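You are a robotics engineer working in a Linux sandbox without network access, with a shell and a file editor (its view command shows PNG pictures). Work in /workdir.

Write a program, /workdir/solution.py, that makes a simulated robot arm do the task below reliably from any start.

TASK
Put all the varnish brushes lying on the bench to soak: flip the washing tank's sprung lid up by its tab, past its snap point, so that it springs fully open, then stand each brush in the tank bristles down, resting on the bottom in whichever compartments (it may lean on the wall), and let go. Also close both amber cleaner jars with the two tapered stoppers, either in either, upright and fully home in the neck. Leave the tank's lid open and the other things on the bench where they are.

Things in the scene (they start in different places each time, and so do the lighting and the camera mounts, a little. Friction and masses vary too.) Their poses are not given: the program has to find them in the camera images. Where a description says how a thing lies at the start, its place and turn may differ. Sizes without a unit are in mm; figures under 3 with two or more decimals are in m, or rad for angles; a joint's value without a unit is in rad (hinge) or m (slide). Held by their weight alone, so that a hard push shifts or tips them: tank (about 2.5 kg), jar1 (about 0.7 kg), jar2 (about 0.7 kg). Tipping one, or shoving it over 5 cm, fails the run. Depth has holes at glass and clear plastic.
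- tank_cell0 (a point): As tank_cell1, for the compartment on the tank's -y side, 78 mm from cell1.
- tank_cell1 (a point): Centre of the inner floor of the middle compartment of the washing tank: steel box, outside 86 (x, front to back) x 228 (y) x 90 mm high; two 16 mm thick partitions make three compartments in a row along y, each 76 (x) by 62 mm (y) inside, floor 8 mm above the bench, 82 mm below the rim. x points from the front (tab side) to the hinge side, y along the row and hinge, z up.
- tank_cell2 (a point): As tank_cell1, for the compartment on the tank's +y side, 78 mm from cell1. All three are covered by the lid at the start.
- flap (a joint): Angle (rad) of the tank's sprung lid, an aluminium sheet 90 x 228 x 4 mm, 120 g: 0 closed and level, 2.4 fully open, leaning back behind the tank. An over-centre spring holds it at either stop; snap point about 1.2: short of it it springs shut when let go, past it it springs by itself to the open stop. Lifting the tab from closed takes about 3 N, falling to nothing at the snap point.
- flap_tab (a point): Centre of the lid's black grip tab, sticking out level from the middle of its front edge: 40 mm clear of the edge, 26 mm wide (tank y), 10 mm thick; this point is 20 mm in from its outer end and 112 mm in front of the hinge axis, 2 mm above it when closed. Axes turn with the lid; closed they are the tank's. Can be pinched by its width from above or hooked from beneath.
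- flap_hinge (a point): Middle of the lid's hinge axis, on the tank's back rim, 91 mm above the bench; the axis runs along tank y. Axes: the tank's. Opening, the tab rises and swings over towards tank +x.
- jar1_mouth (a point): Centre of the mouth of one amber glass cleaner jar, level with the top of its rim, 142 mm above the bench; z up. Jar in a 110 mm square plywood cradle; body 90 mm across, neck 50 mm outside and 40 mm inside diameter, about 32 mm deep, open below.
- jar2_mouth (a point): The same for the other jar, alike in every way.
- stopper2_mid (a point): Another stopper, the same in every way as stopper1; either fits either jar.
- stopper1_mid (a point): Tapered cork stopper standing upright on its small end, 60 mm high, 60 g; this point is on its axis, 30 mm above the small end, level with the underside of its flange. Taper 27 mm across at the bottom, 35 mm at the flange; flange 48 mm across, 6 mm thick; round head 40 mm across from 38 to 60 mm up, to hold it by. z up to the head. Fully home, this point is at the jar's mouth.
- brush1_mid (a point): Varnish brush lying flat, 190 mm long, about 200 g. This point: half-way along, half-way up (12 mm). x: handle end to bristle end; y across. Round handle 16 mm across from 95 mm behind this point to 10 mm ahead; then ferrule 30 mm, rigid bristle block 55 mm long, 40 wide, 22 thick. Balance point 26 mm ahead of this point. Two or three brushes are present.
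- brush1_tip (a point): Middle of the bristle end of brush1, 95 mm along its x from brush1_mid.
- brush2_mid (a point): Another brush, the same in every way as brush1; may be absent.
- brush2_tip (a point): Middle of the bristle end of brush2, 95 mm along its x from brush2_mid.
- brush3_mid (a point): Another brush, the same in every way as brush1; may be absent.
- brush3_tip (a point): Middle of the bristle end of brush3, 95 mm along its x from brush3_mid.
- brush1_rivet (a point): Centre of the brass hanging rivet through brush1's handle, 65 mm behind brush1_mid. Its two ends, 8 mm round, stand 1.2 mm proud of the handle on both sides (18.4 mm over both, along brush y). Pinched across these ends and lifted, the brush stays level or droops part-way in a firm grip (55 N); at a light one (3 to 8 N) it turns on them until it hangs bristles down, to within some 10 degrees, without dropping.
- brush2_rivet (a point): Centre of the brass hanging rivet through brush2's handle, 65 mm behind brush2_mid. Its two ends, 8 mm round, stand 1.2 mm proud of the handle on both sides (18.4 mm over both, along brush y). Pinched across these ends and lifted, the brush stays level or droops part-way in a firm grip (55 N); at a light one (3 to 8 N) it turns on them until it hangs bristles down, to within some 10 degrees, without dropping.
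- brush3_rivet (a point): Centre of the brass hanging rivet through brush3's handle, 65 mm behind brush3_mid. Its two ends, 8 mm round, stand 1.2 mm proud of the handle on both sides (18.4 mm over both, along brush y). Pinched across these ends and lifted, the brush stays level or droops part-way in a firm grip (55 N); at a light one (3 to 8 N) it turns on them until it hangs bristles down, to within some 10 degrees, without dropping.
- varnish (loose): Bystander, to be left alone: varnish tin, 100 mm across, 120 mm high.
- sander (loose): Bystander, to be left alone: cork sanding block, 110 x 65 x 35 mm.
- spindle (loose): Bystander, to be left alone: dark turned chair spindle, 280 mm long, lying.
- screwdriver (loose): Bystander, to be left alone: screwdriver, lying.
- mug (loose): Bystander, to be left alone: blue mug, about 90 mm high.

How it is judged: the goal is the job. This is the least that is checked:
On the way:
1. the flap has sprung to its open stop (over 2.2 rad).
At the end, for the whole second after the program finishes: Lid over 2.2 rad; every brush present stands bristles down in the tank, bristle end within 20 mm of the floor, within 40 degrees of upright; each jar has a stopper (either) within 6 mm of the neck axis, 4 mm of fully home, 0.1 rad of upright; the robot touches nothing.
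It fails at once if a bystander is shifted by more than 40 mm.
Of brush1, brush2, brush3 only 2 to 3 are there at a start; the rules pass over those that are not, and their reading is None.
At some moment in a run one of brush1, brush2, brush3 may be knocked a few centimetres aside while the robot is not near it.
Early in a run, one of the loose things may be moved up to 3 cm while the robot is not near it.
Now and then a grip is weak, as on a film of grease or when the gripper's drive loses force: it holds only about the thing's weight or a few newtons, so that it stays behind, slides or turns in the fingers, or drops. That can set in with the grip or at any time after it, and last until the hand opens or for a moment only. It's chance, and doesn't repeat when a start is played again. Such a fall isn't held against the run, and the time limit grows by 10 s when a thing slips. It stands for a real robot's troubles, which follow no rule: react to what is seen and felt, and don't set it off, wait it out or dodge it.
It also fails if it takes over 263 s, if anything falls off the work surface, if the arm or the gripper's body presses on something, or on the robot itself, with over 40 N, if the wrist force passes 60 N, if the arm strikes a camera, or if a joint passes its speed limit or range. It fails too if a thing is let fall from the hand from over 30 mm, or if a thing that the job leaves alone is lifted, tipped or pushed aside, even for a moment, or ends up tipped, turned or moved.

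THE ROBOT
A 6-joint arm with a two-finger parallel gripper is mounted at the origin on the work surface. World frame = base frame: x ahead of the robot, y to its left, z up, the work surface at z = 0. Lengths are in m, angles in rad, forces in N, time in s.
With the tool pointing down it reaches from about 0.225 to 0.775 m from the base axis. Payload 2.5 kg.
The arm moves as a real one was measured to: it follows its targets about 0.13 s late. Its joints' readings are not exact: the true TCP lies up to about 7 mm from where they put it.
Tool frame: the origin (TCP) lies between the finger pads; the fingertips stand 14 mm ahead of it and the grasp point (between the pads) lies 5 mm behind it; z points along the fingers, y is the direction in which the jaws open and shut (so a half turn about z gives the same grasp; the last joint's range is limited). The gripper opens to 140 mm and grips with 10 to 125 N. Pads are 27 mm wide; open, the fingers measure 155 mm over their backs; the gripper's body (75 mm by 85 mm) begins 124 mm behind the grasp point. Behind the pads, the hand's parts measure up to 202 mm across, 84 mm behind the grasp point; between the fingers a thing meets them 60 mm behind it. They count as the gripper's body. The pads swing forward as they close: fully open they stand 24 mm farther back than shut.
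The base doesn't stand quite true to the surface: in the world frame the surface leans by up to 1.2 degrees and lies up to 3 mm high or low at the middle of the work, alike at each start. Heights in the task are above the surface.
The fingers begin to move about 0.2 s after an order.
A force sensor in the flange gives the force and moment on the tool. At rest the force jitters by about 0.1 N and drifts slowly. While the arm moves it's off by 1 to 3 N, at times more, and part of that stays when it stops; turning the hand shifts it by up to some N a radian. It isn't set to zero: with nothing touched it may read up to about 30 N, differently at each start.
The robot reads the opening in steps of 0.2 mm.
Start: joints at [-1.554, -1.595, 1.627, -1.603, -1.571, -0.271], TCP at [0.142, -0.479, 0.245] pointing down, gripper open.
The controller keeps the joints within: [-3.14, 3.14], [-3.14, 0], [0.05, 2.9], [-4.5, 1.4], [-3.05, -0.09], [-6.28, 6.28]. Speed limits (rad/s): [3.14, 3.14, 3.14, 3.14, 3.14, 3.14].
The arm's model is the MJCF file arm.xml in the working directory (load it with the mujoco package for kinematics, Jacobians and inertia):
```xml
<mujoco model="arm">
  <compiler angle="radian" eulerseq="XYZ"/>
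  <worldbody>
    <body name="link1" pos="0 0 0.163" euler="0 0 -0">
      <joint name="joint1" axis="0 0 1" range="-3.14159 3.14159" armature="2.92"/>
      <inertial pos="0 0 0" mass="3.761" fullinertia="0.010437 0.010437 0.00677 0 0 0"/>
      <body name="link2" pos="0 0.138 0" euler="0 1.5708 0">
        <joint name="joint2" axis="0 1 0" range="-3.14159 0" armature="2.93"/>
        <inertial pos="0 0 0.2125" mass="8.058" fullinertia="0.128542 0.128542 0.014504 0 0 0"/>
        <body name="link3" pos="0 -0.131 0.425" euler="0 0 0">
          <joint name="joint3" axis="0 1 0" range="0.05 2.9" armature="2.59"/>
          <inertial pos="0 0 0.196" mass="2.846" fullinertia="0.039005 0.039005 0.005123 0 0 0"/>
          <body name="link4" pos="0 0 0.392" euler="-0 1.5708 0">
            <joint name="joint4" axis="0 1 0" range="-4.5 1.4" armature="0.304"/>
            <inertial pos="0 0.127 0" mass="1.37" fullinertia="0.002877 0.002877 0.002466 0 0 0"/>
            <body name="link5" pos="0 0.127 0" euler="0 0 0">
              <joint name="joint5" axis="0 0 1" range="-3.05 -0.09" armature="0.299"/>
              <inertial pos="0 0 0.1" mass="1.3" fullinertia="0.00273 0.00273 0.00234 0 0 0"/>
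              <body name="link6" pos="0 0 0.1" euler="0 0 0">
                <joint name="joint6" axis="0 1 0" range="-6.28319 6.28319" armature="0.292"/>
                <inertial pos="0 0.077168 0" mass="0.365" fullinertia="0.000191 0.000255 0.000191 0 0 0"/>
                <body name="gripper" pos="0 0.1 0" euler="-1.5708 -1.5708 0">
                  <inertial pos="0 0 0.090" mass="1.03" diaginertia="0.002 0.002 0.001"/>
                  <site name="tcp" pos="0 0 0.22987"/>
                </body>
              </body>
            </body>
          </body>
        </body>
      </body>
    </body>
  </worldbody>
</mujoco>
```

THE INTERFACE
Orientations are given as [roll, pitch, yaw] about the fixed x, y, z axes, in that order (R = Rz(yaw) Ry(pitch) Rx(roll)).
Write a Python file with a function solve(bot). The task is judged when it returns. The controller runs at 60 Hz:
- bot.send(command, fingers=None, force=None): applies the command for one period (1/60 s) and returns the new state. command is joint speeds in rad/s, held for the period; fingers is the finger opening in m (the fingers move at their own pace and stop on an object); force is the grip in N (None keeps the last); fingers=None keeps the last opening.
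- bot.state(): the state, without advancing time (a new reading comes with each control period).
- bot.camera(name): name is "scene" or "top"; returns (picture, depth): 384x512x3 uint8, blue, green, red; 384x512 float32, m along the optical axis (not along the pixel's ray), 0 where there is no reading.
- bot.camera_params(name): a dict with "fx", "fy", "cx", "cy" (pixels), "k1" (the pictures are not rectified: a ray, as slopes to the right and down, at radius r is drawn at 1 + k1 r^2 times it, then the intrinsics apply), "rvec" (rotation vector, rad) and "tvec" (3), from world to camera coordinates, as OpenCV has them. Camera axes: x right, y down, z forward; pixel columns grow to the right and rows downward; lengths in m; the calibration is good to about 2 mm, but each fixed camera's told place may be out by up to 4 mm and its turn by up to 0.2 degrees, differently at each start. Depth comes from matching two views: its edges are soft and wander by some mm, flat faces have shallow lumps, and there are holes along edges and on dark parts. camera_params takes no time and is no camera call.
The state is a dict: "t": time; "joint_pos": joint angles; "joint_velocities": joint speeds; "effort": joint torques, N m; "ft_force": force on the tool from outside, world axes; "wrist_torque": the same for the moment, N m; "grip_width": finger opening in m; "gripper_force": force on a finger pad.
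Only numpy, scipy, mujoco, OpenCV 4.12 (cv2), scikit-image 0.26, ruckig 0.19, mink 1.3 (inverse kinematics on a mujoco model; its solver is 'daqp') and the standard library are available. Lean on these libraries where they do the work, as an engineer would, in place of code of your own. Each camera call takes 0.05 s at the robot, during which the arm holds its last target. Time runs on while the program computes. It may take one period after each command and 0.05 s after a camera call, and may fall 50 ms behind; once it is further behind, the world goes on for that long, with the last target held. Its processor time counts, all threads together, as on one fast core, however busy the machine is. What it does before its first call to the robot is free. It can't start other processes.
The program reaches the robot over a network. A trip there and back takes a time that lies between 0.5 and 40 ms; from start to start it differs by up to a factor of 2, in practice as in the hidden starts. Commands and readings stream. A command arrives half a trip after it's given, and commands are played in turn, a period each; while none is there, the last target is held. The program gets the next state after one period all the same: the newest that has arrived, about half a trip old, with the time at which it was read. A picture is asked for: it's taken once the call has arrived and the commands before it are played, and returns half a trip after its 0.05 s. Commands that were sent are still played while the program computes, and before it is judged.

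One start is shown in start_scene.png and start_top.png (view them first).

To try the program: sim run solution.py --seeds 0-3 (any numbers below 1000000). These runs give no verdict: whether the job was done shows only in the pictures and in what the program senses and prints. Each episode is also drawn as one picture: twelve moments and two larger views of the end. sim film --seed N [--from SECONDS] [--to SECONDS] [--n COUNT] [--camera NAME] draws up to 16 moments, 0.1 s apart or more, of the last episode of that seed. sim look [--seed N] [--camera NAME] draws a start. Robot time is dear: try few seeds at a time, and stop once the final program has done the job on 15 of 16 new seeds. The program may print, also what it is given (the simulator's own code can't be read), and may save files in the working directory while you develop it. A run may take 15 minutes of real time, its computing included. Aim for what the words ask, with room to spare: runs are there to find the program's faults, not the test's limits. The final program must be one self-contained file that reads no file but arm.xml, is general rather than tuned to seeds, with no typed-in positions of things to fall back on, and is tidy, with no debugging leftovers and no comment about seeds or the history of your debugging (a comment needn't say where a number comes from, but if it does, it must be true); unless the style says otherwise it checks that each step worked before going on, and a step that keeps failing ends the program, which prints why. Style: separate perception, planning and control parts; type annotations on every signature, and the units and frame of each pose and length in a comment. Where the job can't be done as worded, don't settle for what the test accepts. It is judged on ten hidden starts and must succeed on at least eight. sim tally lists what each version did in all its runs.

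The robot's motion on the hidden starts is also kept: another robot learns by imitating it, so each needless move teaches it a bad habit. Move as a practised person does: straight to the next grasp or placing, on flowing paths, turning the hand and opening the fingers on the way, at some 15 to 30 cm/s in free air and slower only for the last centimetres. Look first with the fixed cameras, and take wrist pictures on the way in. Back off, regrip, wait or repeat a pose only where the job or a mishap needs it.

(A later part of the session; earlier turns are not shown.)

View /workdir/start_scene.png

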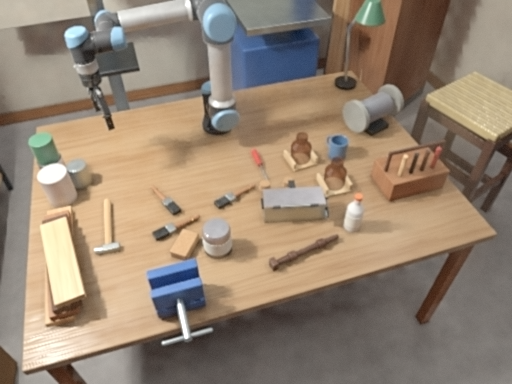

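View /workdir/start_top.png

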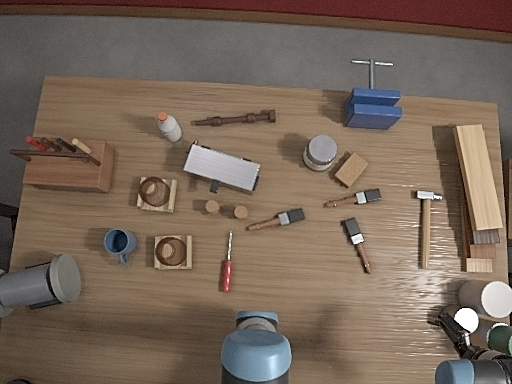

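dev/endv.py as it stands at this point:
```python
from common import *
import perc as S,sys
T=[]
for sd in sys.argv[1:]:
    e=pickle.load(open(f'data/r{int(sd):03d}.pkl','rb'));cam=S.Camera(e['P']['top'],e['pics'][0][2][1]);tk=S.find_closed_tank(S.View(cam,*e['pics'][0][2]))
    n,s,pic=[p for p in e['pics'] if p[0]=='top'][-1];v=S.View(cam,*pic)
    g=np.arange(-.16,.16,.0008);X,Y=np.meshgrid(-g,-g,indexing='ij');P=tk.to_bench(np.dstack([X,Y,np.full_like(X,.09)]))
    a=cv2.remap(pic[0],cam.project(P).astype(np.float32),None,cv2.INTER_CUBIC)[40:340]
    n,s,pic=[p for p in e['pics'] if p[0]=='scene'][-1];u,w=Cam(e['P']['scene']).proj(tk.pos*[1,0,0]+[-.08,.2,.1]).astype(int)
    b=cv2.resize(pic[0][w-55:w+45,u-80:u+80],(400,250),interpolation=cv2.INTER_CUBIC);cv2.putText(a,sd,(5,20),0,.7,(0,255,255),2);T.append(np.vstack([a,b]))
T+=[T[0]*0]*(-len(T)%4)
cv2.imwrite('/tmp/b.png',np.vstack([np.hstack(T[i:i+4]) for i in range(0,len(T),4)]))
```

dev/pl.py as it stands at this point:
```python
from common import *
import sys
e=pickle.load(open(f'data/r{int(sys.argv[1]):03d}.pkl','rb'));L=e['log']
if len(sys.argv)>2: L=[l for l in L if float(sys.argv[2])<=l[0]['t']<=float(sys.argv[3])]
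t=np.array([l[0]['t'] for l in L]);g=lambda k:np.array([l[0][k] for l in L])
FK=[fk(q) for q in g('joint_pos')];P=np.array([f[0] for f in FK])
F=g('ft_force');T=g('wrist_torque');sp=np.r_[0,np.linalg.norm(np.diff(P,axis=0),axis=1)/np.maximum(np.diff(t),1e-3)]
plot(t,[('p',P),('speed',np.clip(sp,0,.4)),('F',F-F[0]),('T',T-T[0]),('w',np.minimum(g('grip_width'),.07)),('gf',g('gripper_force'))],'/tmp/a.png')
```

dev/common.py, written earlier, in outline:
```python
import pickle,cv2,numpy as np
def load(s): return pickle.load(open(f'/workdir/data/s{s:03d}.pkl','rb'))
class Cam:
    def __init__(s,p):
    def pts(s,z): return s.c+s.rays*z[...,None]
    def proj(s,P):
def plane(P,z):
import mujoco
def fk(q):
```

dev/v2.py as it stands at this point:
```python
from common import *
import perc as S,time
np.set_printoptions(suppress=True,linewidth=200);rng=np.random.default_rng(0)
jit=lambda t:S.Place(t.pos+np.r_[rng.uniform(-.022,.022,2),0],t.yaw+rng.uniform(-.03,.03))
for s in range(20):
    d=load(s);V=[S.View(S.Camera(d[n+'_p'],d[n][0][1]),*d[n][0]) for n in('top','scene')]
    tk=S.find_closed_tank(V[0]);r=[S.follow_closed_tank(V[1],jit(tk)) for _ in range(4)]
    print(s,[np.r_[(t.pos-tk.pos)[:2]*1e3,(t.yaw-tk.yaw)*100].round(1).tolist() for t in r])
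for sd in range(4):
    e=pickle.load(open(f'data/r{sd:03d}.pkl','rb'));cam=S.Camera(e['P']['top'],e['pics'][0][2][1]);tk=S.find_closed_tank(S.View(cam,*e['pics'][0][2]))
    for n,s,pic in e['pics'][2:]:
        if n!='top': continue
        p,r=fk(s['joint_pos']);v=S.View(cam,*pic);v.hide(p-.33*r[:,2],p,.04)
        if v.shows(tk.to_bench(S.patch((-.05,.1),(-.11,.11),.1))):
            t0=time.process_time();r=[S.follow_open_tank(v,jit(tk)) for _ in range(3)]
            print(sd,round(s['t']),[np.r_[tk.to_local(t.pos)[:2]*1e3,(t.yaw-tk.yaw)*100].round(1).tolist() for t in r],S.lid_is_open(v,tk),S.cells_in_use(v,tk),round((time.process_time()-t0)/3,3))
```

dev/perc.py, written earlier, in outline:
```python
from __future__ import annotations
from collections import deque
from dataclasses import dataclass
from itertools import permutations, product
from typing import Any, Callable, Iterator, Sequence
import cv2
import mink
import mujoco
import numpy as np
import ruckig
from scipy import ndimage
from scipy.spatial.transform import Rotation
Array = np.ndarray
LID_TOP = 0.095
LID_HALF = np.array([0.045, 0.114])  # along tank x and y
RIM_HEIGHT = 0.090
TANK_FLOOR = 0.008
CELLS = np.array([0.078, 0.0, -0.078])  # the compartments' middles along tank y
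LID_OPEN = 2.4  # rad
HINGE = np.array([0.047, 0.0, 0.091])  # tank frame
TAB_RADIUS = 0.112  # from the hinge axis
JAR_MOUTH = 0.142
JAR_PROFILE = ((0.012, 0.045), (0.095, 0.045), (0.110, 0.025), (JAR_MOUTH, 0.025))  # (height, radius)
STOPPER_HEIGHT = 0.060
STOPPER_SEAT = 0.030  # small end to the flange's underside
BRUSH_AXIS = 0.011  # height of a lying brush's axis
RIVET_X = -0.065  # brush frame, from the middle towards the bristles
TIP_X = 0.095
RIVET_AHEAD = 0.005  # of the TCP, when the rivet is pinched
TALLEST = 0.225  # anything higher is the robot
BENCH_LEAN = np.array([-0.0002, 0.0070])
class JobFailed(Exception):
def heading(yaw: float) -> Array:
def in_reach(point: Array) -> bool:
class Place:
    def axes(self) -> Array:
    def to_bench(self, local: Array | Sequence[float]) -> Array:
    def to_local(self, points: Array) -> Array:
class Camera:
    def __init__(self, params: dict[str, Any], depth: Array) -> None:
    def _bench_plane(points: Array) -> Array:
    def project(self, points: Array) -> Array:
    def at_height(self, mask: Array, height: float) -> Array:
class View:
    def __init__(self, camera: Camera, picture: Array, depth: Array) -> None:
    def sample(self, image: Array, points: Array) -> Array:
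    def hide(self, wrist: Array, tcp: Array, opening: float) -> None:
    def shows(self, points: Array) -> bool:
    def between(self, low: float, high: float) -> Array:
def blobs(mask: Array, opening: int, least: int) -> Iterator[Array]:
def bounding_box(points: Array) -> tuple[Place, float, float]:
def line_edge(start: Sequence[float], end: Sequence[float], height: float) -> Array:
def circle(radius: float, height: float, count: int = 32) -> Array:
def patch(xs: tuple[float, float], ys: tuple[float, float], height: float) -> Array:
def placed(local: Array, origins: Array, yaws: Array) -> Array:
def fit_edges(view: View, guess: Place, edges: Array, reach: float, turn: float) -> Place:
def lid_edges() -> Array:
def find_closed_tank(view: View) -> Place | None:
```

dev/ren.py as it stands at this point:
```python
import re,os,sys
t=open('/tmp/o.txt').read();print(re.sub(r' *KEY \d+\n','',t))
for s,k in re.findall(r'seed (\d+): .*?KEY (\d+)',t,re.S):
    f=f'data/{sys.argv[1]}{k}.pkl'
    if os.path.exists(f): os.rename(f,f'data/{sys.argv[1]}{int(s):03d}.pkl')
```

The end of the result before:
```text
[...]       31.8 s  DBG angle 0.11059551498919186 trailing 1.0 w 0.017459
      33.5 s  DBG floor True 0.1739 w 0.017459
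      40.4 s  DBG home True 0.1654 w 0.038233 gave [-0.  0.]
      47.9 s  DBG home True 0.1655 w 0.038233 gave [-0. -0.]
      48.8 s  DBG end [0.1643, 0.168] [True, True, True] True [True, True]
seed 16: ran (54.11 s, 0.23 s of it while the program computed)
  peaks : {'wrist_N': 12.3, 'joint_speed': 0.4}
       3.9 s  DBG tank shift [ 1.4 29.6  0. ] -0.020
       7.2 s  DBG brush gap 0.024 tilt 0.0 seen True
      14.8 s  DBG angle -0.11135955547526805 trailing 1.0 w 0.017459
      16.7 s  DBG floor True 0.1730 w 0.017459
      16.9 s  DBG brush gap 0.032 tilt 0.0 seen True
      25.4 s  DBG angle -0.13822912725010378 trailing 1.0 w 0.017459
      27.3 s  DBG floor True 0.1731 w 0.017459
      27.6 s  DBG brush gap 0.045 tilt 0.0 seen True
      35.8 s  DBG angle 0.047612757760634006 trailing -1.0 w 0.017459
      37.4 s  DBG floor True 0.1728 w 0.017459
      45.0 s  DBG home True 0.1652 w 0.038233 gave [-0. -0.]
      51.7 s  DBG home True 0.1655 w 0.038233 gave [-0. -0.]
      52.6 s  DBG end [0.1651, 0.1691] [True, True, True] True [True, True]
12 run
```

```bash
cd /workdir; python dev/endv.py 5 6 7 8 9 10 11 12 13 14 15 16; python dev/pl.py 14 8 27; cat > dev/v2.py <<'E'
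from common import *
for sd in range(1,17):
    e=pickle.load(open(f'data/r{sd:03d}.pkl','rb'));L=e['log']
    t=np.array([l[0]['t'] for l in L]);gf=np.array([l[0]['gripper_force'] for l in L]);w=np.array([l[0]['grip_width'] for l in L]);f=np.array([l[1] for l in L])
    on=np.flatnonzero(np.diff((f==0).astype(int)));o=[]
    for a,b in zip(on[::2],on[1::2]):
        g=gf[a+24:b];ww=w[a+24:b]
        if g.min()<10.8 or np.ptp(ww)>.0005:
            o.append((round(t[a],1),' '.join(f'{x:.0f}/{y*1e3:.1f}' for x,y in zip(gf[a+12:b:9],w[a+12:b:9]))))
    for x in o: print(sd,*x)
E
python dev/v2.py
```

View /tmp/b.png

```text
1 29.7 0/66.1 10/38.2 10/38.2 5/38.7 0/18.8 0/0.0 0/0.0
1 37.0 0/66.1 10/38.2 10/38.2 10/38.2 10/38.2 10/38.2 10/38.2 10/38.2 10/38.2 10/38.2 10/38.2 10/38.2 10/38.2 10/38.2 10/38.2 10/38.2 10/38.2 10/38.2 10/38.2 10/38.2 10/38.2 10/38.2 10/38.2 10/38.2 10/38.2 10/38.2
1 44.0 0/66.1 10/38.2 10/38.2 10/38.2 10/38.2 10/38.2 10/38.2 10/38.2 10/38.2 10/38.2 10/38.2 10/38.2 10/38.2 10/38.2 10/38.2 10/38.2 10/38.2 10/38.2 10/38.2 10/38.2 10/38.2 10/38.2 10/38.2 10/38.2
2 28.0 0/66.1 10/38.2 10/38.2 10/38.2 10/38.2 10/38.2 10/38.2 10/38.2 10/38.2 10/38.2 10/38.2 10/38.2 10/38.2 10/38.2 10/38.2 10/38.2 10/38.2 10/38.2 10/38.2 10/38.2 10/38.2 10/38.2 10/38.2 10/38.2 10/38.2 10/38.2 10/38.2 10/38.2 10/38.2
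2 35.5 0/66.1 10/38.2 10/38.2 10/38.2 10/38.2 10/38.2 10/38.2 10/38.2 10/38.2 10/38.2 10/38.2 10/38.2 10/38.2 10/38.2 10/38.2 10/38.2 10/38.2 10/38.2 10/38.2 10/38.2 10/38.2 10/38.2 10/38.2 10/38.2
3 38.1 0/66.1 10/38.2 10/38.2 10/38.2 10/38.2 10/38.2 10/38.2 10/38.2 10/38.2 10/38.0 10/38.0 10/38.0 10/38.0 10/38.0 10/38.0 10/38.0 10/38.0 10/38.0 10/38.0 10/38.0 10/38.0 10/38.0 10/38.0 10/38.0 10/38.0 10/38.0
3 45.9 0/66.1 10/38.2 10/38.2 10/38.2 10/38.2 10/38.2 10/38.2 10/38.2 10/38.2 10/38.2 10/38.2 10/38.2 10/38.2 10/38.2 10/38.2 10/38.2 10/38.2 10/38.2 10/38.2 10/38.2 10/38.2 10/38.2 10/38.2 10/38.2 10/38.2 10/38.2 10/38.2 10/38.2 10/38.2
4 5.1 0/49.9 12/25.4 11/25.4 11/25.4 11/25.4 11/25.4 11/25.4 11/25.4 11/25.4 11/25.4 12/25.4
4 40.7 0/66.1 10/38.2 10/38.2 10/38.2 10/38.2 10/38.2 10/38.2 10/38.2 10/38.2 10/38.2 10/38.2 10/38.2 10/38.2 10/38.2 10/38.2 10/38.2 10/38.2 10/38.2 10/38.2 10/38.2 10/38.2 10/38.2 10/38.2 10/38.2 10/38.2 10/38.2 10/38.2 10/38.2 10/38.2 10/38.2
4 48.2 0/66.1 10/38.2 10/38.2 10/38.2 10/38.2 10/38.2 10/38.2 10/38.2 10/38.2 10/38.2 10/38.2 10/38.2 10/38.2 10/38.2 10/38.2 10/38.2 10/38.2 10/38.2 10/38.2 10/38.2 10/38.2 10/38.2 10/38.2 10/38.2 10/38.2
5 37.9 0/66.1 10/38.2 10/38.2 10/38.2 10/38.2 10/38.2 10/38.2 10/38.2 10/38.2 10/38.2 10/38.2 10/38.2 10/38.2 10/38.2 10/38.2 10/38.2 10/38.2 10/38.2 10/38.2 10/38.2 10/38.2 10/38.2 10/38.2 10/38.2 10/38.2 10/38.2 10/38.2
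5 45.1 0/66.1 10/38.2 10/38.2 10/38.2 10/38.2 10/38.2 10/38.2 10/38.2 10/38.2 10/38.2 10/38.2 10/38.2 10/38.2 10/38.2 10/38.2 10/38.2 10/38.2 10/38.2 10/38.2 10/38.2 10/38.2 10/38.2 10/38.2 10/38.2 10/38.2
6 4.1 0/49.9 12/25.6 12/25.6 11/25.6 11/25.6 12/25.6 11/25.6 11/25.6 10/25.6 10/25.6 10/25.6
6 37.6 0/66.1 10/38.2 10/38.2 10/38.2 10/38.2 10/38.2 10/38.2 10/38.2 10/38.2 10/38.2 10/38.2 10/38.2 10/38.2 10/38.2 10/38.2 10/38.2 10/38.2 10/38.2 10/38.2 10/38.2 10/38.2 10/38.2 10/38.2 10/38.2 10/38.2 10/38.2 10/38.2 10/38.2
6 44.8 0/66.1 10/38.2 10/38.2 10/38.2 10/38.2 10/38.2 10/38.2 10/38.2 10/38.2 10/38.2 10/38.2 10/38.2 10/38.2 10/38.2 10/38.2 10/38.2 10/38.2 10/38.2 10/38.2 10/38.2 10/38.2 10/38.2 10/38.2 10/38.2 10/38.2 10/38.2 10/38.2 10/38.2 10/38.2 10/38.2 10/38.2 10/38.2
7 19.3 0/30.1 12/17.5 12/17.5 8/15.9 0/0.0 0/0.0
7 34.1 0/66.1 10/38.2 10/38.2 10/38.2 10/38.2 10/38.2 10/38.2 10/38.2 10/38.2 10/38.2 10/38.2 10/38.2 10/38.2 10/38.2 10/38.2 10/38.2 10/38.2 10/38.2 10/38.2 10/38.2 10/38.2 10/38.2 10/38.2 10/38.2
7 40.5 0/66.1 10/38.2 10/38.2 10/38.2 10/38.2 10/38.2 10/38.2 10/38.2 10/38.2 10/38.2 10/38.2 10/38.2 10/38.2 10/38.2 10/38.2 10/38.2 10/38.2 10/38.2 10/38.2 10/38.2 10/38.2 10/38.2 10/38.2 10/38.2 10/38.2 10/38.2 10/38.2 10/38.2
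8 29.5 0/66.1 10/38.2 10/38.2 10/38.2 10/38.2 10/38.2 10/38.2 10/38.2 10/38.2 10/38.2 10/38.2 10/38.2 10/38.2 10/38.2 10/38.2 10/38.2 10/38.2 10/38.2 10/38.2 10/38.2 10/38.2 10/38.2 10/38.2 10/38.2 10/38.2 10/38.2 10/38.2 11/38.2
8 36.8 0/66.1 10/38.2 10/38.2 10/38.2 10/38.2 10/38.2 10/38.2 10/38.2 10/38.2 10/38.2 10/38.2 10/38.2 10/38.2 10/38.2 10/38.2 10/38.2 10/38.2 10/38.2 10/38.2 10/38.2 10/38.2 10/38.2 10/38.2 10/38.2 10/38.2
9 36.2 0/66.1 10/38.2 10/38.2 10/38.2 10/38.2 10/38.2 10/38.2 10/38.2 10/38.2 10/38.2 10/38.2 10/38.2 10/38.2 10/38.2 10/38.2 10/38.2 10/38.2 10/38.2 10/38.2 10/38.2 10/38.2 10/38.2 10/38.2 10/38.2 10/38.2 10/38.2
9 43.3 0/66.1 10/38.2 10/38.2 10/38.2 10/38.2 10/38.2 10/38.2 10/38.2 10/38.2 10/38.2 10/38.2 10/38.2 10/38.2 10/38.2 10/38.2 10/38.2 10/38.2 10/38.2 10/38.2 10/38.2 10/38.2 10/38.2 10/38.2 10/38.2 10/38.2
10 27.0 0/66.1 10/38.2 10/38.2 10/38.2 10/38.2 10/38.2 10/38.2 10/38.2 10/38.2 10/38.2 10/38.2 10/38.2 10/38.2 10/38.2 10/38.2 10/38.2 10/38.2 10/38.2 10/38.2 10/38.2 10/38.2 10/38.2 10/38.2 10/38.2 10/38.2 10/38.2 10/38.2
10 34.3 0/66.1 10/38.2 10/38.2 10/38.2 10/38.2 10/38.2 10/38.2 10/38.2 10/38.2 10/38.2 10/38.2 10/38.2 10/38.2 10/38.2 10/38.2 10/38.2 10/38.2 10/38.2 10/38.2 10/38.2 10/38.2 10/38.2 10/38.2 10/38.2
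11 35.3 0/66.1 10/38.2 10/38.2 10/38.2 10/38.2 10/38.2 10/38.2 10/38.2 10/38.2 10/38.2 10/38.2 10/38.2 10/38.2 10/38.2 10/38.2 10/38.2 10/38.2 10/38.2 10/38.2 10/38.2 10/38.2 10/38.2 10/38.2 10/38.2 10/38.2
11 42.0 0/66.1 10/38.2 10/38.2 11/38.2 10/38.0 10/38.0 10/38.0 10/38.0 10/38.0 10/38.0 10/38.0 10/38.0 10/38.0 10/38.0 10/38.0 10/38.0 10/38.0 10/38.0 10/38.0 10/38.0 10/38.0 10/38.0 10/38.0
12 28.2 0/66.1 10/38.2 10/38.2 10/38.2 10/38.2 10/38.2 10/38.2 10/38.2 10/38.2 10/38.2 10/38.2 10/38.2 10/38.2 10/38.2 10/38.2 10/38.2 10/38.2 10/38.2 10/38.2 10/38.2 10/38.2 10/38.2 10/38.2 10/38.2 10/38.2 10/38.2 10/38.2 10/38.2
12 35.6 0/66.1 10/38.2 10/38.2 10/38.2 10/38.2 10/38.2 10/38.2 10/38.2 10/38.2 10/38.2 10/38.2 10/38.2 10/38.2 10/38.2 10/38.2 10/38.2 10/38.2 10/38.2 10/38.2 10/38.2 10/38.2 10/38.2 10/38.2 10/38.2
13 9.2 0/32.0 12/17.5 12/17.5 3/17.2 0/0.0 0/0.0
13 41.7 0/66.1 10/38.2 10/38.2 10/38.2 10/38.2 10/38.2 10/38.2 10/38.2 10/38.2 10/38.2 10/38.2 10/38.2 10/38.2 10/38.2 10/38.2 10/38.2 10/38.2 10/38.2 10/38.2 10/38.2 10/38.2 10/38.2 10/38.2 10/38.2 10/38.2 10/38.2 10/38.2 10/38.2 10/38.2
13 49.0 0/66.1 10/38.2 10/38.2 10/38.2 10/38.2 10/38.2 10/38.2 10/38.2 10/38.2 10/38.2 10/38.2 10/38.2 10/38.2 10/38.2 10/38.2 10/38.2 10/38.2 10/38.2 10/38.2 10/38.2 10/38.2 10/38.2 10/38.2 10/38.2
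14 4.3 0/49.9 12/25.9 12/25.9 11/25.9 11/25.9 11/25.9 10/25.9 10/25.6 10/25.6 10/25.6 10/25.6
14 9.4 0/30.1 12/17.5 12/17.5 1/17.5 0/0.0 0/0.0
14 23.9 0/30.1 12/17.5 12/17.5 3/17.2 0/0.0 0/0.0
14 46.3 0/66.1 10/38.2 10/38.2 10/38.2 10/38.2 10/38.2 10/38.2 10/38.2 10/38.2 10/38.2 10/38.2 10/38.2 10/38.2 10/38.2 10/38.2 10/38.2 10/38.2 10/38.2 10/38.2 10/38.2 10/38.2 10/38.2 10/38.2 10/38.2
14 52.9 0/66.1 10/38.2 10/38.2 10/38.2 10/38.2 10/38.2 10/38.2 10/38.2 10/38.2 10/38.2 10/38.2 10/38.2 10/38.2 10/38.2 10/38.2 10/38.2 10/38.2 10/38.2 10/38.2 10/38.2 10/38.2 10/38.2 10/38.2 10/38.2
15 36.6 0/66.1 10/38.2 10/38.2 10/38.2 10/38.2 10/38.2 10/38.2 10/38.2 10/38.2 10/38.2 10/38.2 10/38.2 10/38.2 10/38.2 10/38.2 10/38.2 10/38.2 10/38.2 10/38.2 10/38.2 10/38.2 10/38.2 10/38.2 10/38.2 10/38.2
15 43.5 0/66.1 10/38.2 10/38.2 10/38.2 10/38.2 10/38.2 10/38.2 10/38.2 10/38.2 10/38.2 10/38.2 10/38.2 10/38.2 10/38.2 10/38.2 10/38.2 10/38.2 10/38.2 10/38.2 10/38.2 10/38.2 10/38.2 10/38.2 10/38.2 10/38.2 10/38.2 10/38.2 10/38.2 10/38.2
16 5.2 0/49.9 11/25.6 11/25.6 11/25.6 10/25.6 10/25.6 10/25.6 10/25.6 10/25.4 10/25.4 11/25.6
16 40.7 0/66.1 10/38.2 10/38.2 10/38.2 10/38.2 10/38.2 10/38.2 10/38.2 10/38.2 10/38.2 10/38.2 10/38.2 10/38.2 10/38.2 10/38.2 10/38.2 10/38.2 10/38.2 10/38.2 10/38.2 10/38.2 10/38.2 10/38.2 10/38.2 10/38.2 10/38.2 10/38.2 10/38.2
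16 47.9 0/66.1 10/38.2 10/38.2 10/38.2 10/38.2 10/38.2 10/38.2 10/38.2 10/38.2 10/38.2 10/38.2 10/38.2 10/38.2 10/38.2 10/38.2 10/38.2 10/38.2 10/38.2 10/38.2 10/38.2 10/38.2 10/38.2 10/38.2 10/38.2 10/38.2
```

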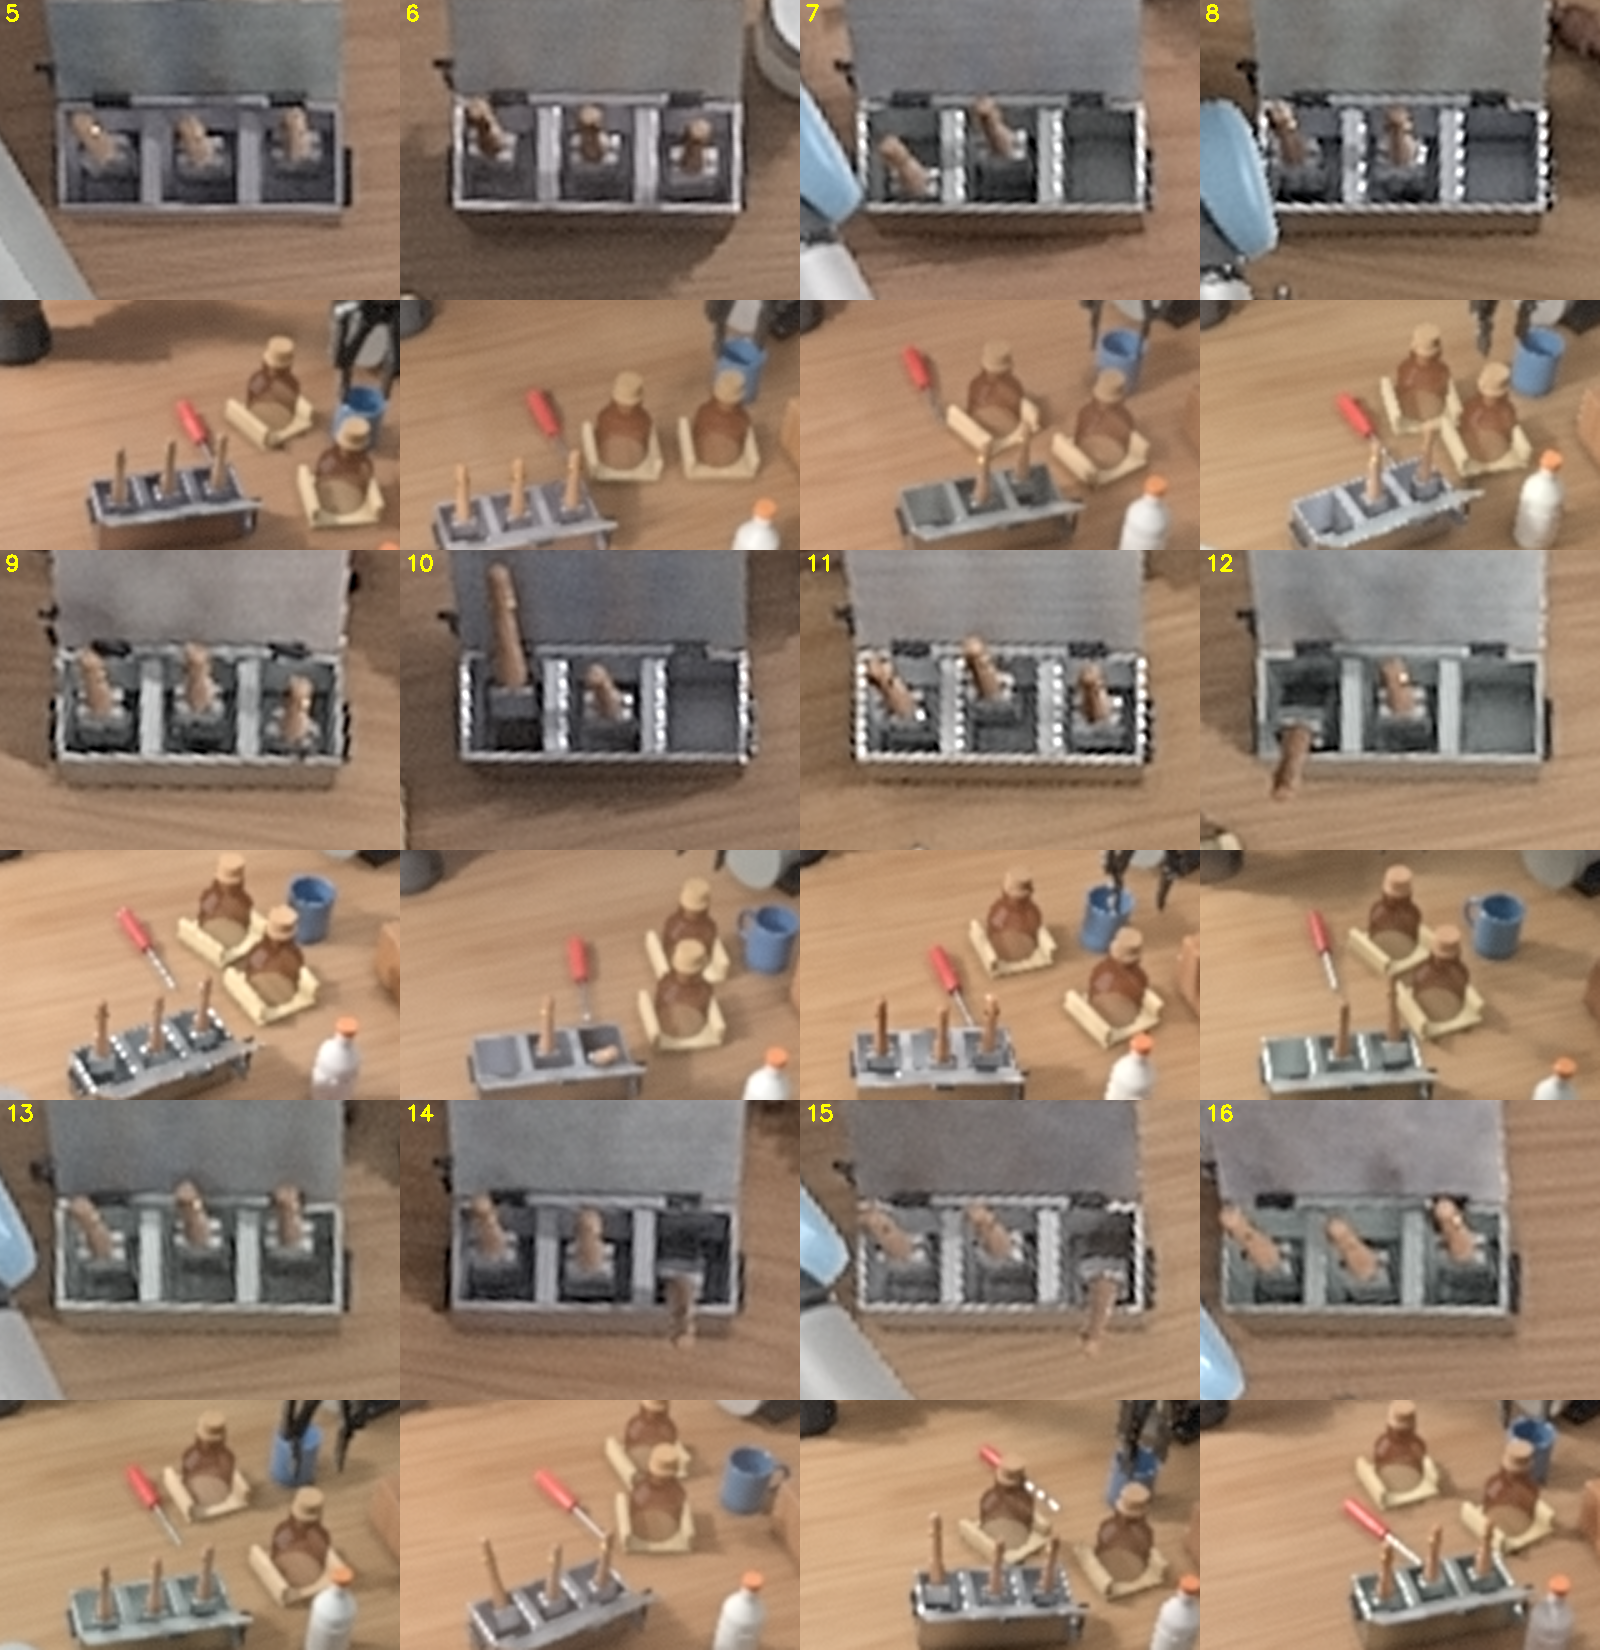

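```bash
cd /workdir; cat > dev/v2.py <<'E'
from common import *
import perc as S
np.set_printoptions(suppress=True,linewidth=200);A=[]
for sd in range(1,17):
    e=pickle.load(open(f'data/r{sd:03d}.pkl','rb'));cam=S.Camera(e['P']['top'],e['pics'][0][2][1]);J=S.find_jars(S.View(cam,*e['pics'][0][2]))
    n,s,pic=[p for p in e['pics'] if p[0]=='top'][-1];p,r=fk(s['joint_pos']);v=S.View(cam,*pic);v.hide(p-.33*r[:,2],p,.06)
    L=e['log'];rel=[fk(L[i][0]['joint_pos']+S.JOINT_OFFSETS)[0] for i in range(1,len(L)) if L[i][1]==.06 and L[i-1][1]==0]
    for j in J:
        if not v.shows(j+S.circle(.024,.172)): continue
        c=S.circle(.02,.172);g=S.fit_edges(v,S.Place(j),np.c_[c,c[:,:2]/.02],.005,0).pos
        h=min(rel,key=lambda h:np.linalg.norm(h[:2]-j[:2]))+[0,.007*.166,0]
        A.append(np.r_[g[:2]-j[:2],g[:2]-h[:2]]*1e3);print(sd,j.round(2),A[-1].round(1))
print(np.mean(A,0))
E
python dev/v2.py
cat > dev/drop_job.py <<'E'

def solve(bot):
    job=Job(Eyes(bot),Arm(bot,mujoco.MjModel.from_xml_path('arm.xml')));arm=job.arm
    rng=np.random.default_rng(int(abs(job.tank.pos[0])*1e6))
    job.open_lid()
    for b in list(job.brushes)[:2]:
        g=plan_brush_grasp(b,arm.pose[3],job.obstacles());job.come_in(g,.035,.05);job.go_down(g);arm.pinch(10)
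        over=hand_pose(job.tank.to_bench([0,.078,.11+HANG]),nearest_yaw(job.tank.yaw,arm.pose[3]))
        path=transit(arm.pose,over,.02,job.obstacles(),(.04,HANG),.015);d0=np.linalg.norm(over[:2]-arm.pose[:2])*rng.uniform(.25,1.)
        def f():
            if np.linalg.norm(over[:2]-arm.pose[:2])<d0: arm.fingers(.022)
            return arm.width>.02
        arm.follow(path+[Waypoint(over)],f);job.survey()
    for s,j in zip(list(job.stoppers),job.jars):
        g=plan_stopper_grasp(s,j,arm.pose[3],job.obstacles());job.come_in(g,.025,.05);job.go_down(g);arm.pinch(10)
        over=hand_pose(j+[0,0,.21],g.pose[3]);path=transit(arm.pose,over,.04,job.obstacles(),(.025,.054),.02);d0=np.linalg.norm(over[:2]-arm.pose[:2])*rng.uniform(.5,1.)
        def f():
            if np.linalg.norm(over[:2]-arm.pose[:2])<d0: arm.fingers(.044)
            return arm.width>.042
        arm.follow(path+[Waypoint(over)],f);job.survey()
    arm.wait(1);job.look()
E
cat dev/perc.py dev/p_job.py dev/drop_job.py dev/rec.py > dev/try.py; sim run dev/try.py --seeds 20-21 > /tmp/o.txt;  python dev/ren.py r
```

```text
1 [0.52 0.41 0.  ] [-0.9  0.3 -1.6  2.5]
3 [0.57 0.44 0.  ] [-0.2  0.5 -0.   2.5]
4 [0.56 0.42 0.  ] [ 0.2 -0.2  0.6  0.3]
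5 [0.35 0.38 0.  ] [0.8 0.2 0.7 0.1]
9 [0.55 0.34 0.  ] [-0.1  4.5 -0.2  4.6]
10 [0.55 0.32 0.  ] [ 0.3 -1.4  0.3 -1.4]
12 [0.5  0.28 0.  ] [1.6 0.6 1.4 0.6]
14 [0.5  0.34 0.  ] [-0.8  1.4 -1.5  4.6]
[ 0.11875     0.7375     -0.04220313  1.71480867]
seed 20: stopped at 17.73 s: the program stopped with an error, or used up its computing time (17.73 s, 0.17 s of it while the program computed)
  peaks (forces smoothed over 0.04 s; joint_speed as a share of its limit): {'wrist_N': 25.17, 'joint_speed': 0.32}
  printed:
    Traceback (most recent call last):
      File "/workdir/dev/try.py", line 1321, in solve
        try: _solve(r)
             ~~~~~~^^^
      File "/workdir/dev/try.py", line 1292, in solve
        g=plan_brush_grasp(b,arm.pose[3],job.obstacles());job.come_in(g,.035,.05);job.go_down(g);arm.pinch(10)
                                                                                  ~~~~~~~~~~~^^^
      File "/workdir/dev/try.py", line 1150, in go_down
        raise Mishap("the fingers met something on the way down")
    program.Mishap: the fingers met something on the way down
       3.7 s  DBG tank shift [ 0.1 -0.1  0. ] -0.006
      14.9 s  DBG new brush place Place(pos=array([ 0.4998657 , -0.12122137,  0.011     ]), yaw=np.float64(5.735771449810752))
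      14.9 s  DBG new brush place Place(pos=array([0.54074856, 0.02632028, 0.011     ]), yaw=np.float64(4.5466698830962375))
seed 21: ran (42.97 s, 0.32 s of it while the program computed)
  peaks (forces smoothed over 0.04 s; joint_speed as a share of its limit): {'wrist_N': 7.19, 'joint_speed': 0.32}
  printed:
       3.6 s  DBG tank shift [-0.   0.2  0. ] -0.002
      14.7 s  DBG new brush place Place(pos=array([0.60400512, 0.13067907, 0.011     ]), yaw=np.float64(4.679301421279989))
      40.5 s  DBG new brush place Place(pos=array([0.60267097, 0.13733815, 0.011     ]), yaw=np.float64(4.640407868493593))
      41.5 s  DBG new brush place Place(pos=array([0.67672913, 0.02824323, 0.011     ]), yaw=np.float64(4.861809606567869))
seed 20 drawn, picture: /workdir/pics/film_75_20.png
seed 21 drawn, picture: /workdir/pics/film_75_21.png
2 run
```

```bash
cd /workdir; sed -i 's/for b in list(job.brushes)\[:2\]:/for k in range(2):\n        job.look();b=min(job.brushes,key=lambda b:b.pos[1])/' dev/drop_job.py; cat dev/perc.py dev/p_job.py dev/drop_job.py dev/rec.py > dev/try.py; sim run dev/try.py --seeds 22-28 > /tmp/o.txt;  python dev/ren.py r | grep -e ^seed.*: -e Error -e Mishap; cat > dev/v2.py <<'E'
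from common import *
import perc as S,sys
T=[]
for sd in range(21,29):
    e=pickle.load(open(f'data/r{sd:03d}.pkl','rb'));cam=S.Camera(e['P']['top'],e['pics'][0][2][1])
    n,s,pic=[p for p in e['pics'] if p[0]=='top'][-1];v=S.View(cam,*pic);sl=np.s_[120:300,110:380]
    T.append(cv2.resize(pic[0][sl],None,fx=3,fy=3,interpolation=cv2.INTER_CUBIC))
cv2.imwrite('/tmp/b.png',np.vstack([np.hstack(T[i:i+2]) for i in range(0,len(T),2)]))
E
python dev/v2.py
```

View /tmp/b.png

```text
seed 22: stopped at 5.33 s: the program stopped with an error, or used up its computing time (5.33 s, 0.14 s of it while the program computed)
        raise Mishap("the tab slipped out")
    program.Mishap: the tab slipped out
seed 23: ran (42.27 s, 0.39 s of it while the program computed)
seed 24: ran (40.48 s, 0.3 s of it while the program computed)
seed 25: stopped at 16.50 s: the program stopped with an error, or used up its computing time (16.5 s, 0.18 s of it while the program computed)
        raise Mishap("the fingers met something on the way down")
    program.Mishap: the fingers met something on the way down
seed 26: ran (40.93 s, 0.29 s of it while the program computed)
seed 27: ran (41.1 s, 0.34 s of it while the program computed)
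seed 28: stopped at 17.24 s: the program stopped with an error, or used up its computing time (17.24 s, 0.11 s of it while the program computed)
        raise Mishap("the fingers met something on the way down")
    program.Mishap: the fingers met something on the way down
seed 22 drawn, picture: /workdir/pics/film_82_22.png
seed 23 drawn, picture: /workdir/pics/film_82_23.png
seed 24 drawn, picture: /workdir/pics/film_82_24.png
seed 25 drawn, picture: /workdir/pics/film_82_25.png
seed 26 drawn, picture: /workdir/pics/film_82_26.png
seed 27 drawn, picture: /workdir/pics/film_82_27.png
seed 28 drawn, picture: /workdir/pics/film_82_28.png
```

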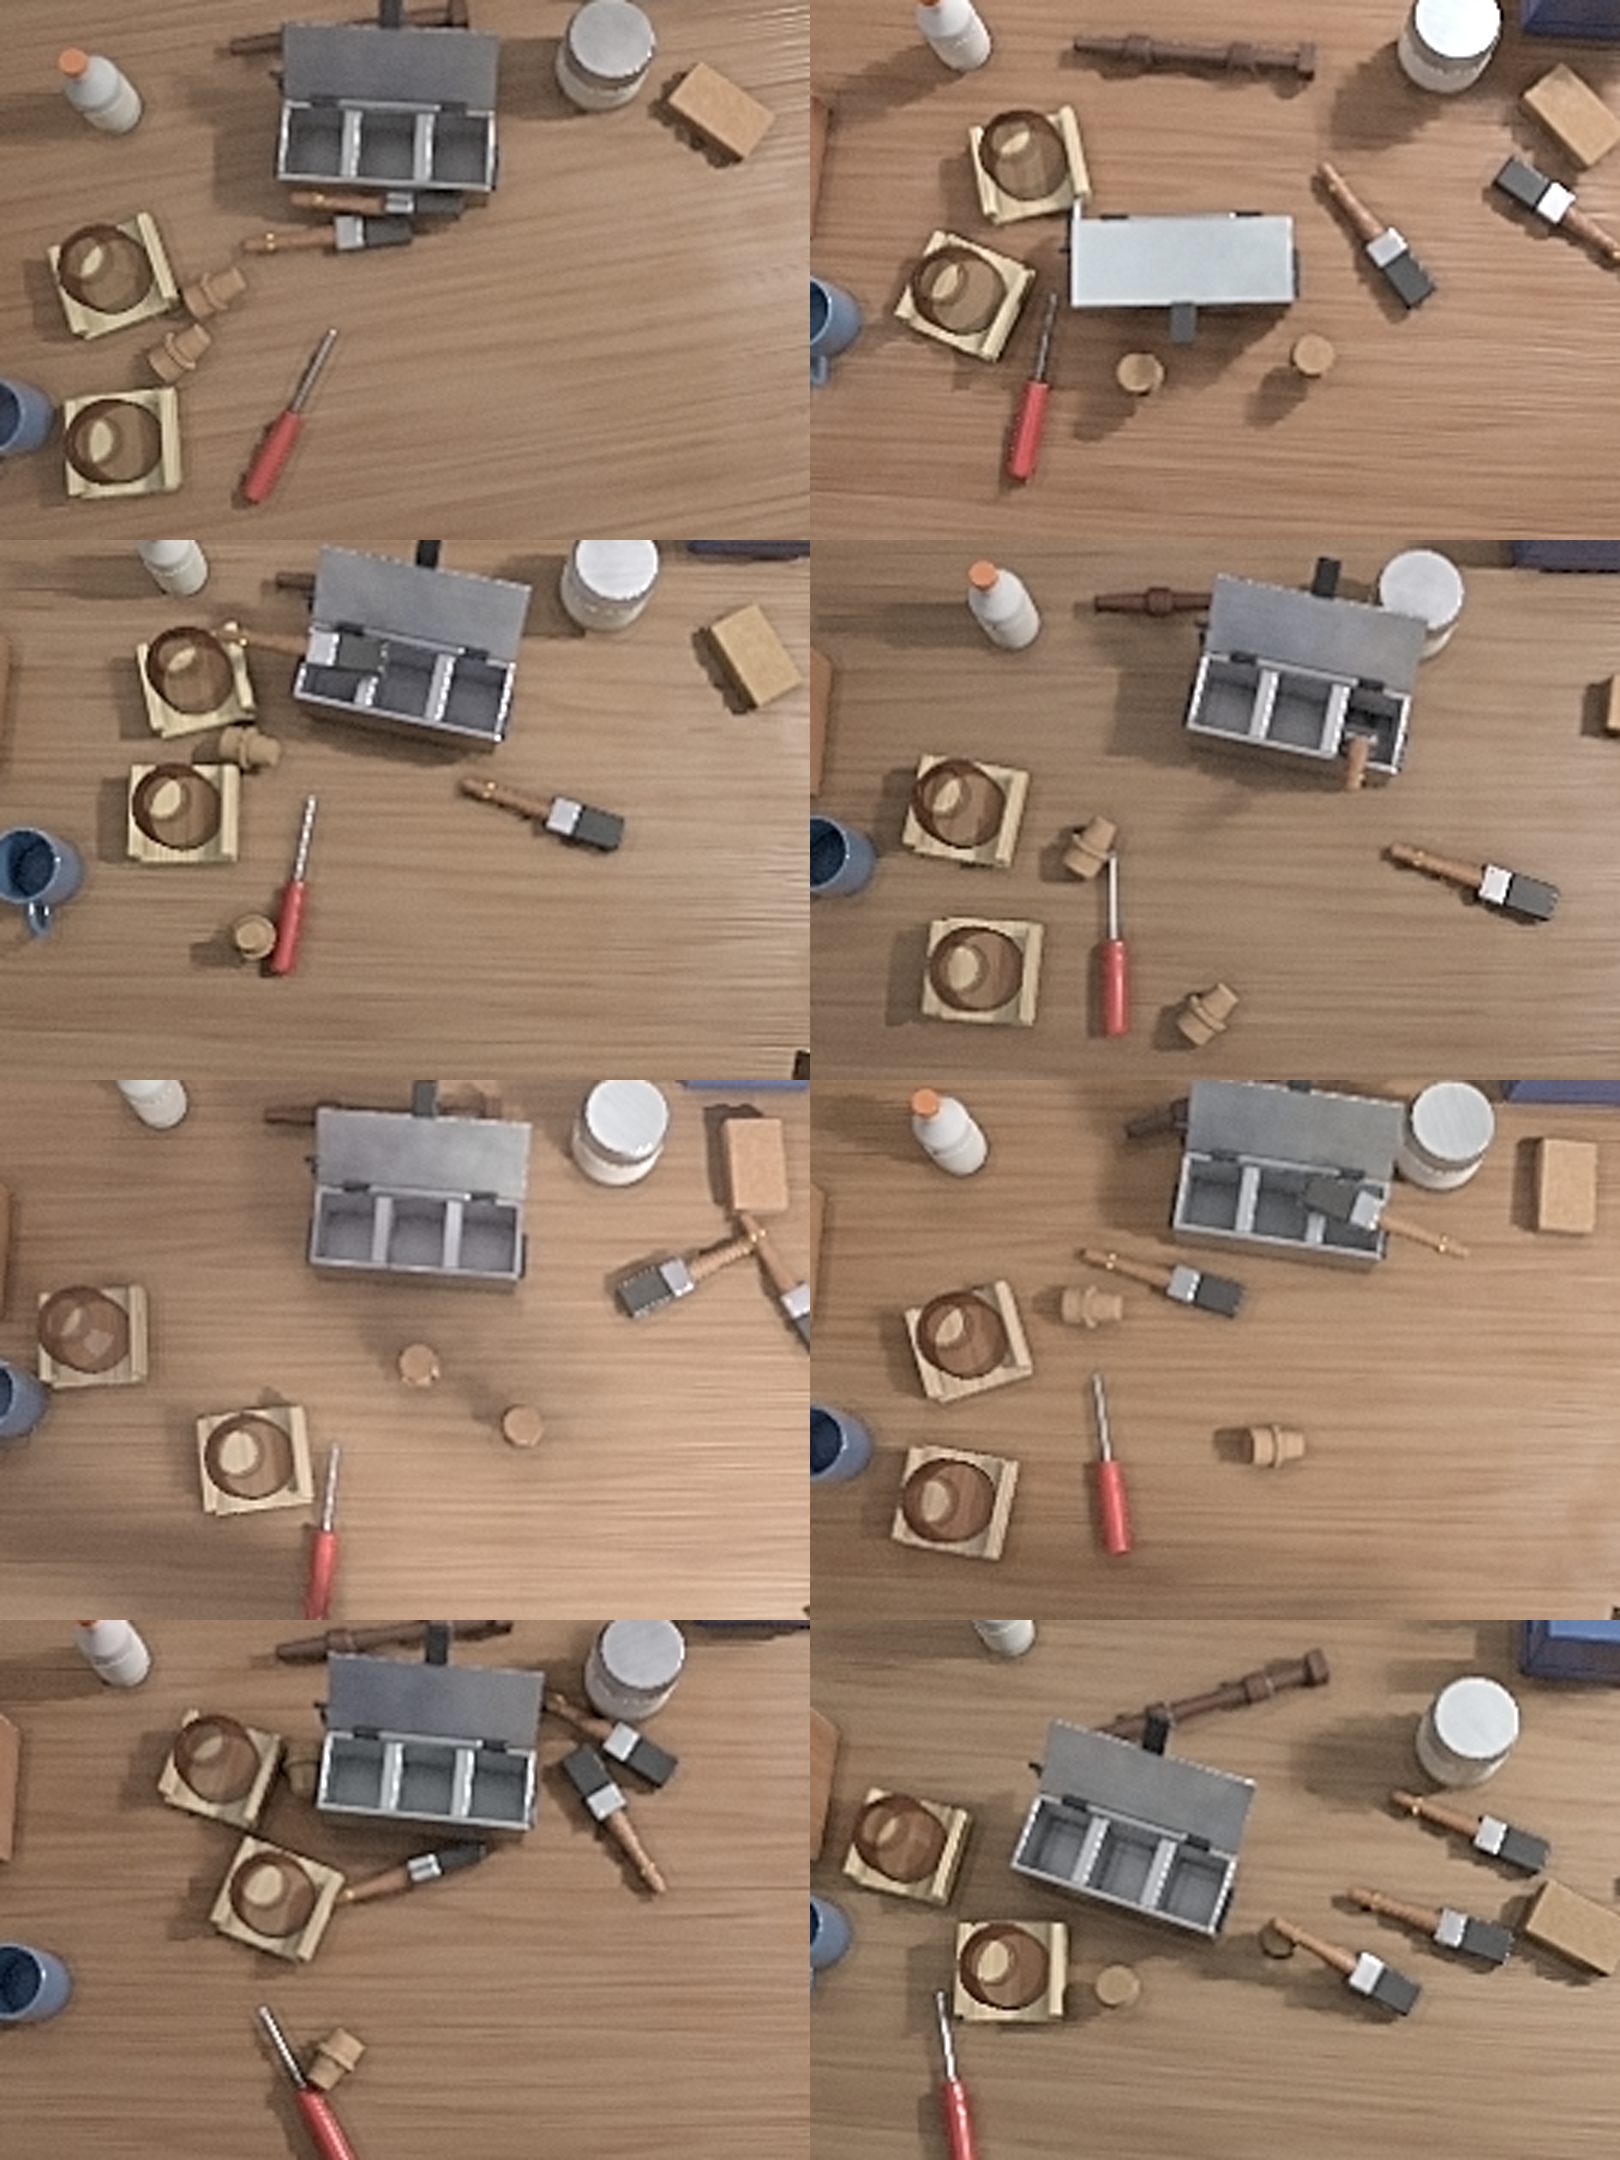

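```bash
cd /workdir; cat > dev/v2.py <<'E'
from common import *
import perc as S,sys
T=[]
for sd in (21,23,24,26,27,28):
    e=pickle.load(open(f'data/r{sd:03d}.pkl','rb'));cam=S.Camera(e['P']['top'],e['pics'][0][2][1]);v0=S.View(cam,*e['pics'][0][2])
    n,s,pic=[p for p in e['pics'] if p[0]=='top'][-1];v=S.View(cam,*pic)
    for m in S.blobs(v.between(.022,.07)&~v.grey&(v.height>v0.height+.012),7,90):
        c=cam.at_height(m,.03).mean(0)
        g=np.arange(-.05,.05,.0005);X,Y=np.meshgrid(-g,-g,indexing='ij');P=c+np.dstack([X,Y,0*X]);uv=cam.project(P).astype(np.float32)
        h=cv2.remap(v.height,uv,None,cv2.INTER_LINEAR)
        T.append(np.hstack([cv2.remap(pic[0],uv,None,cv2.INTER_CUBIC),cv2.applyColorMap(np.clip((h-.01)/.05*255,0,255).astype(np.uint8),cv2.COLORMAP_TURBO)]))
T+=[T[0]*0]*(-len(T)%4)
cv2.imwrite('/tmp/b.png',np.vstack([np.hstack(T[i:i+4]) for i in range(0,len(T),4)]))
E
python dev/v2.py
```

View /tmp/b.png

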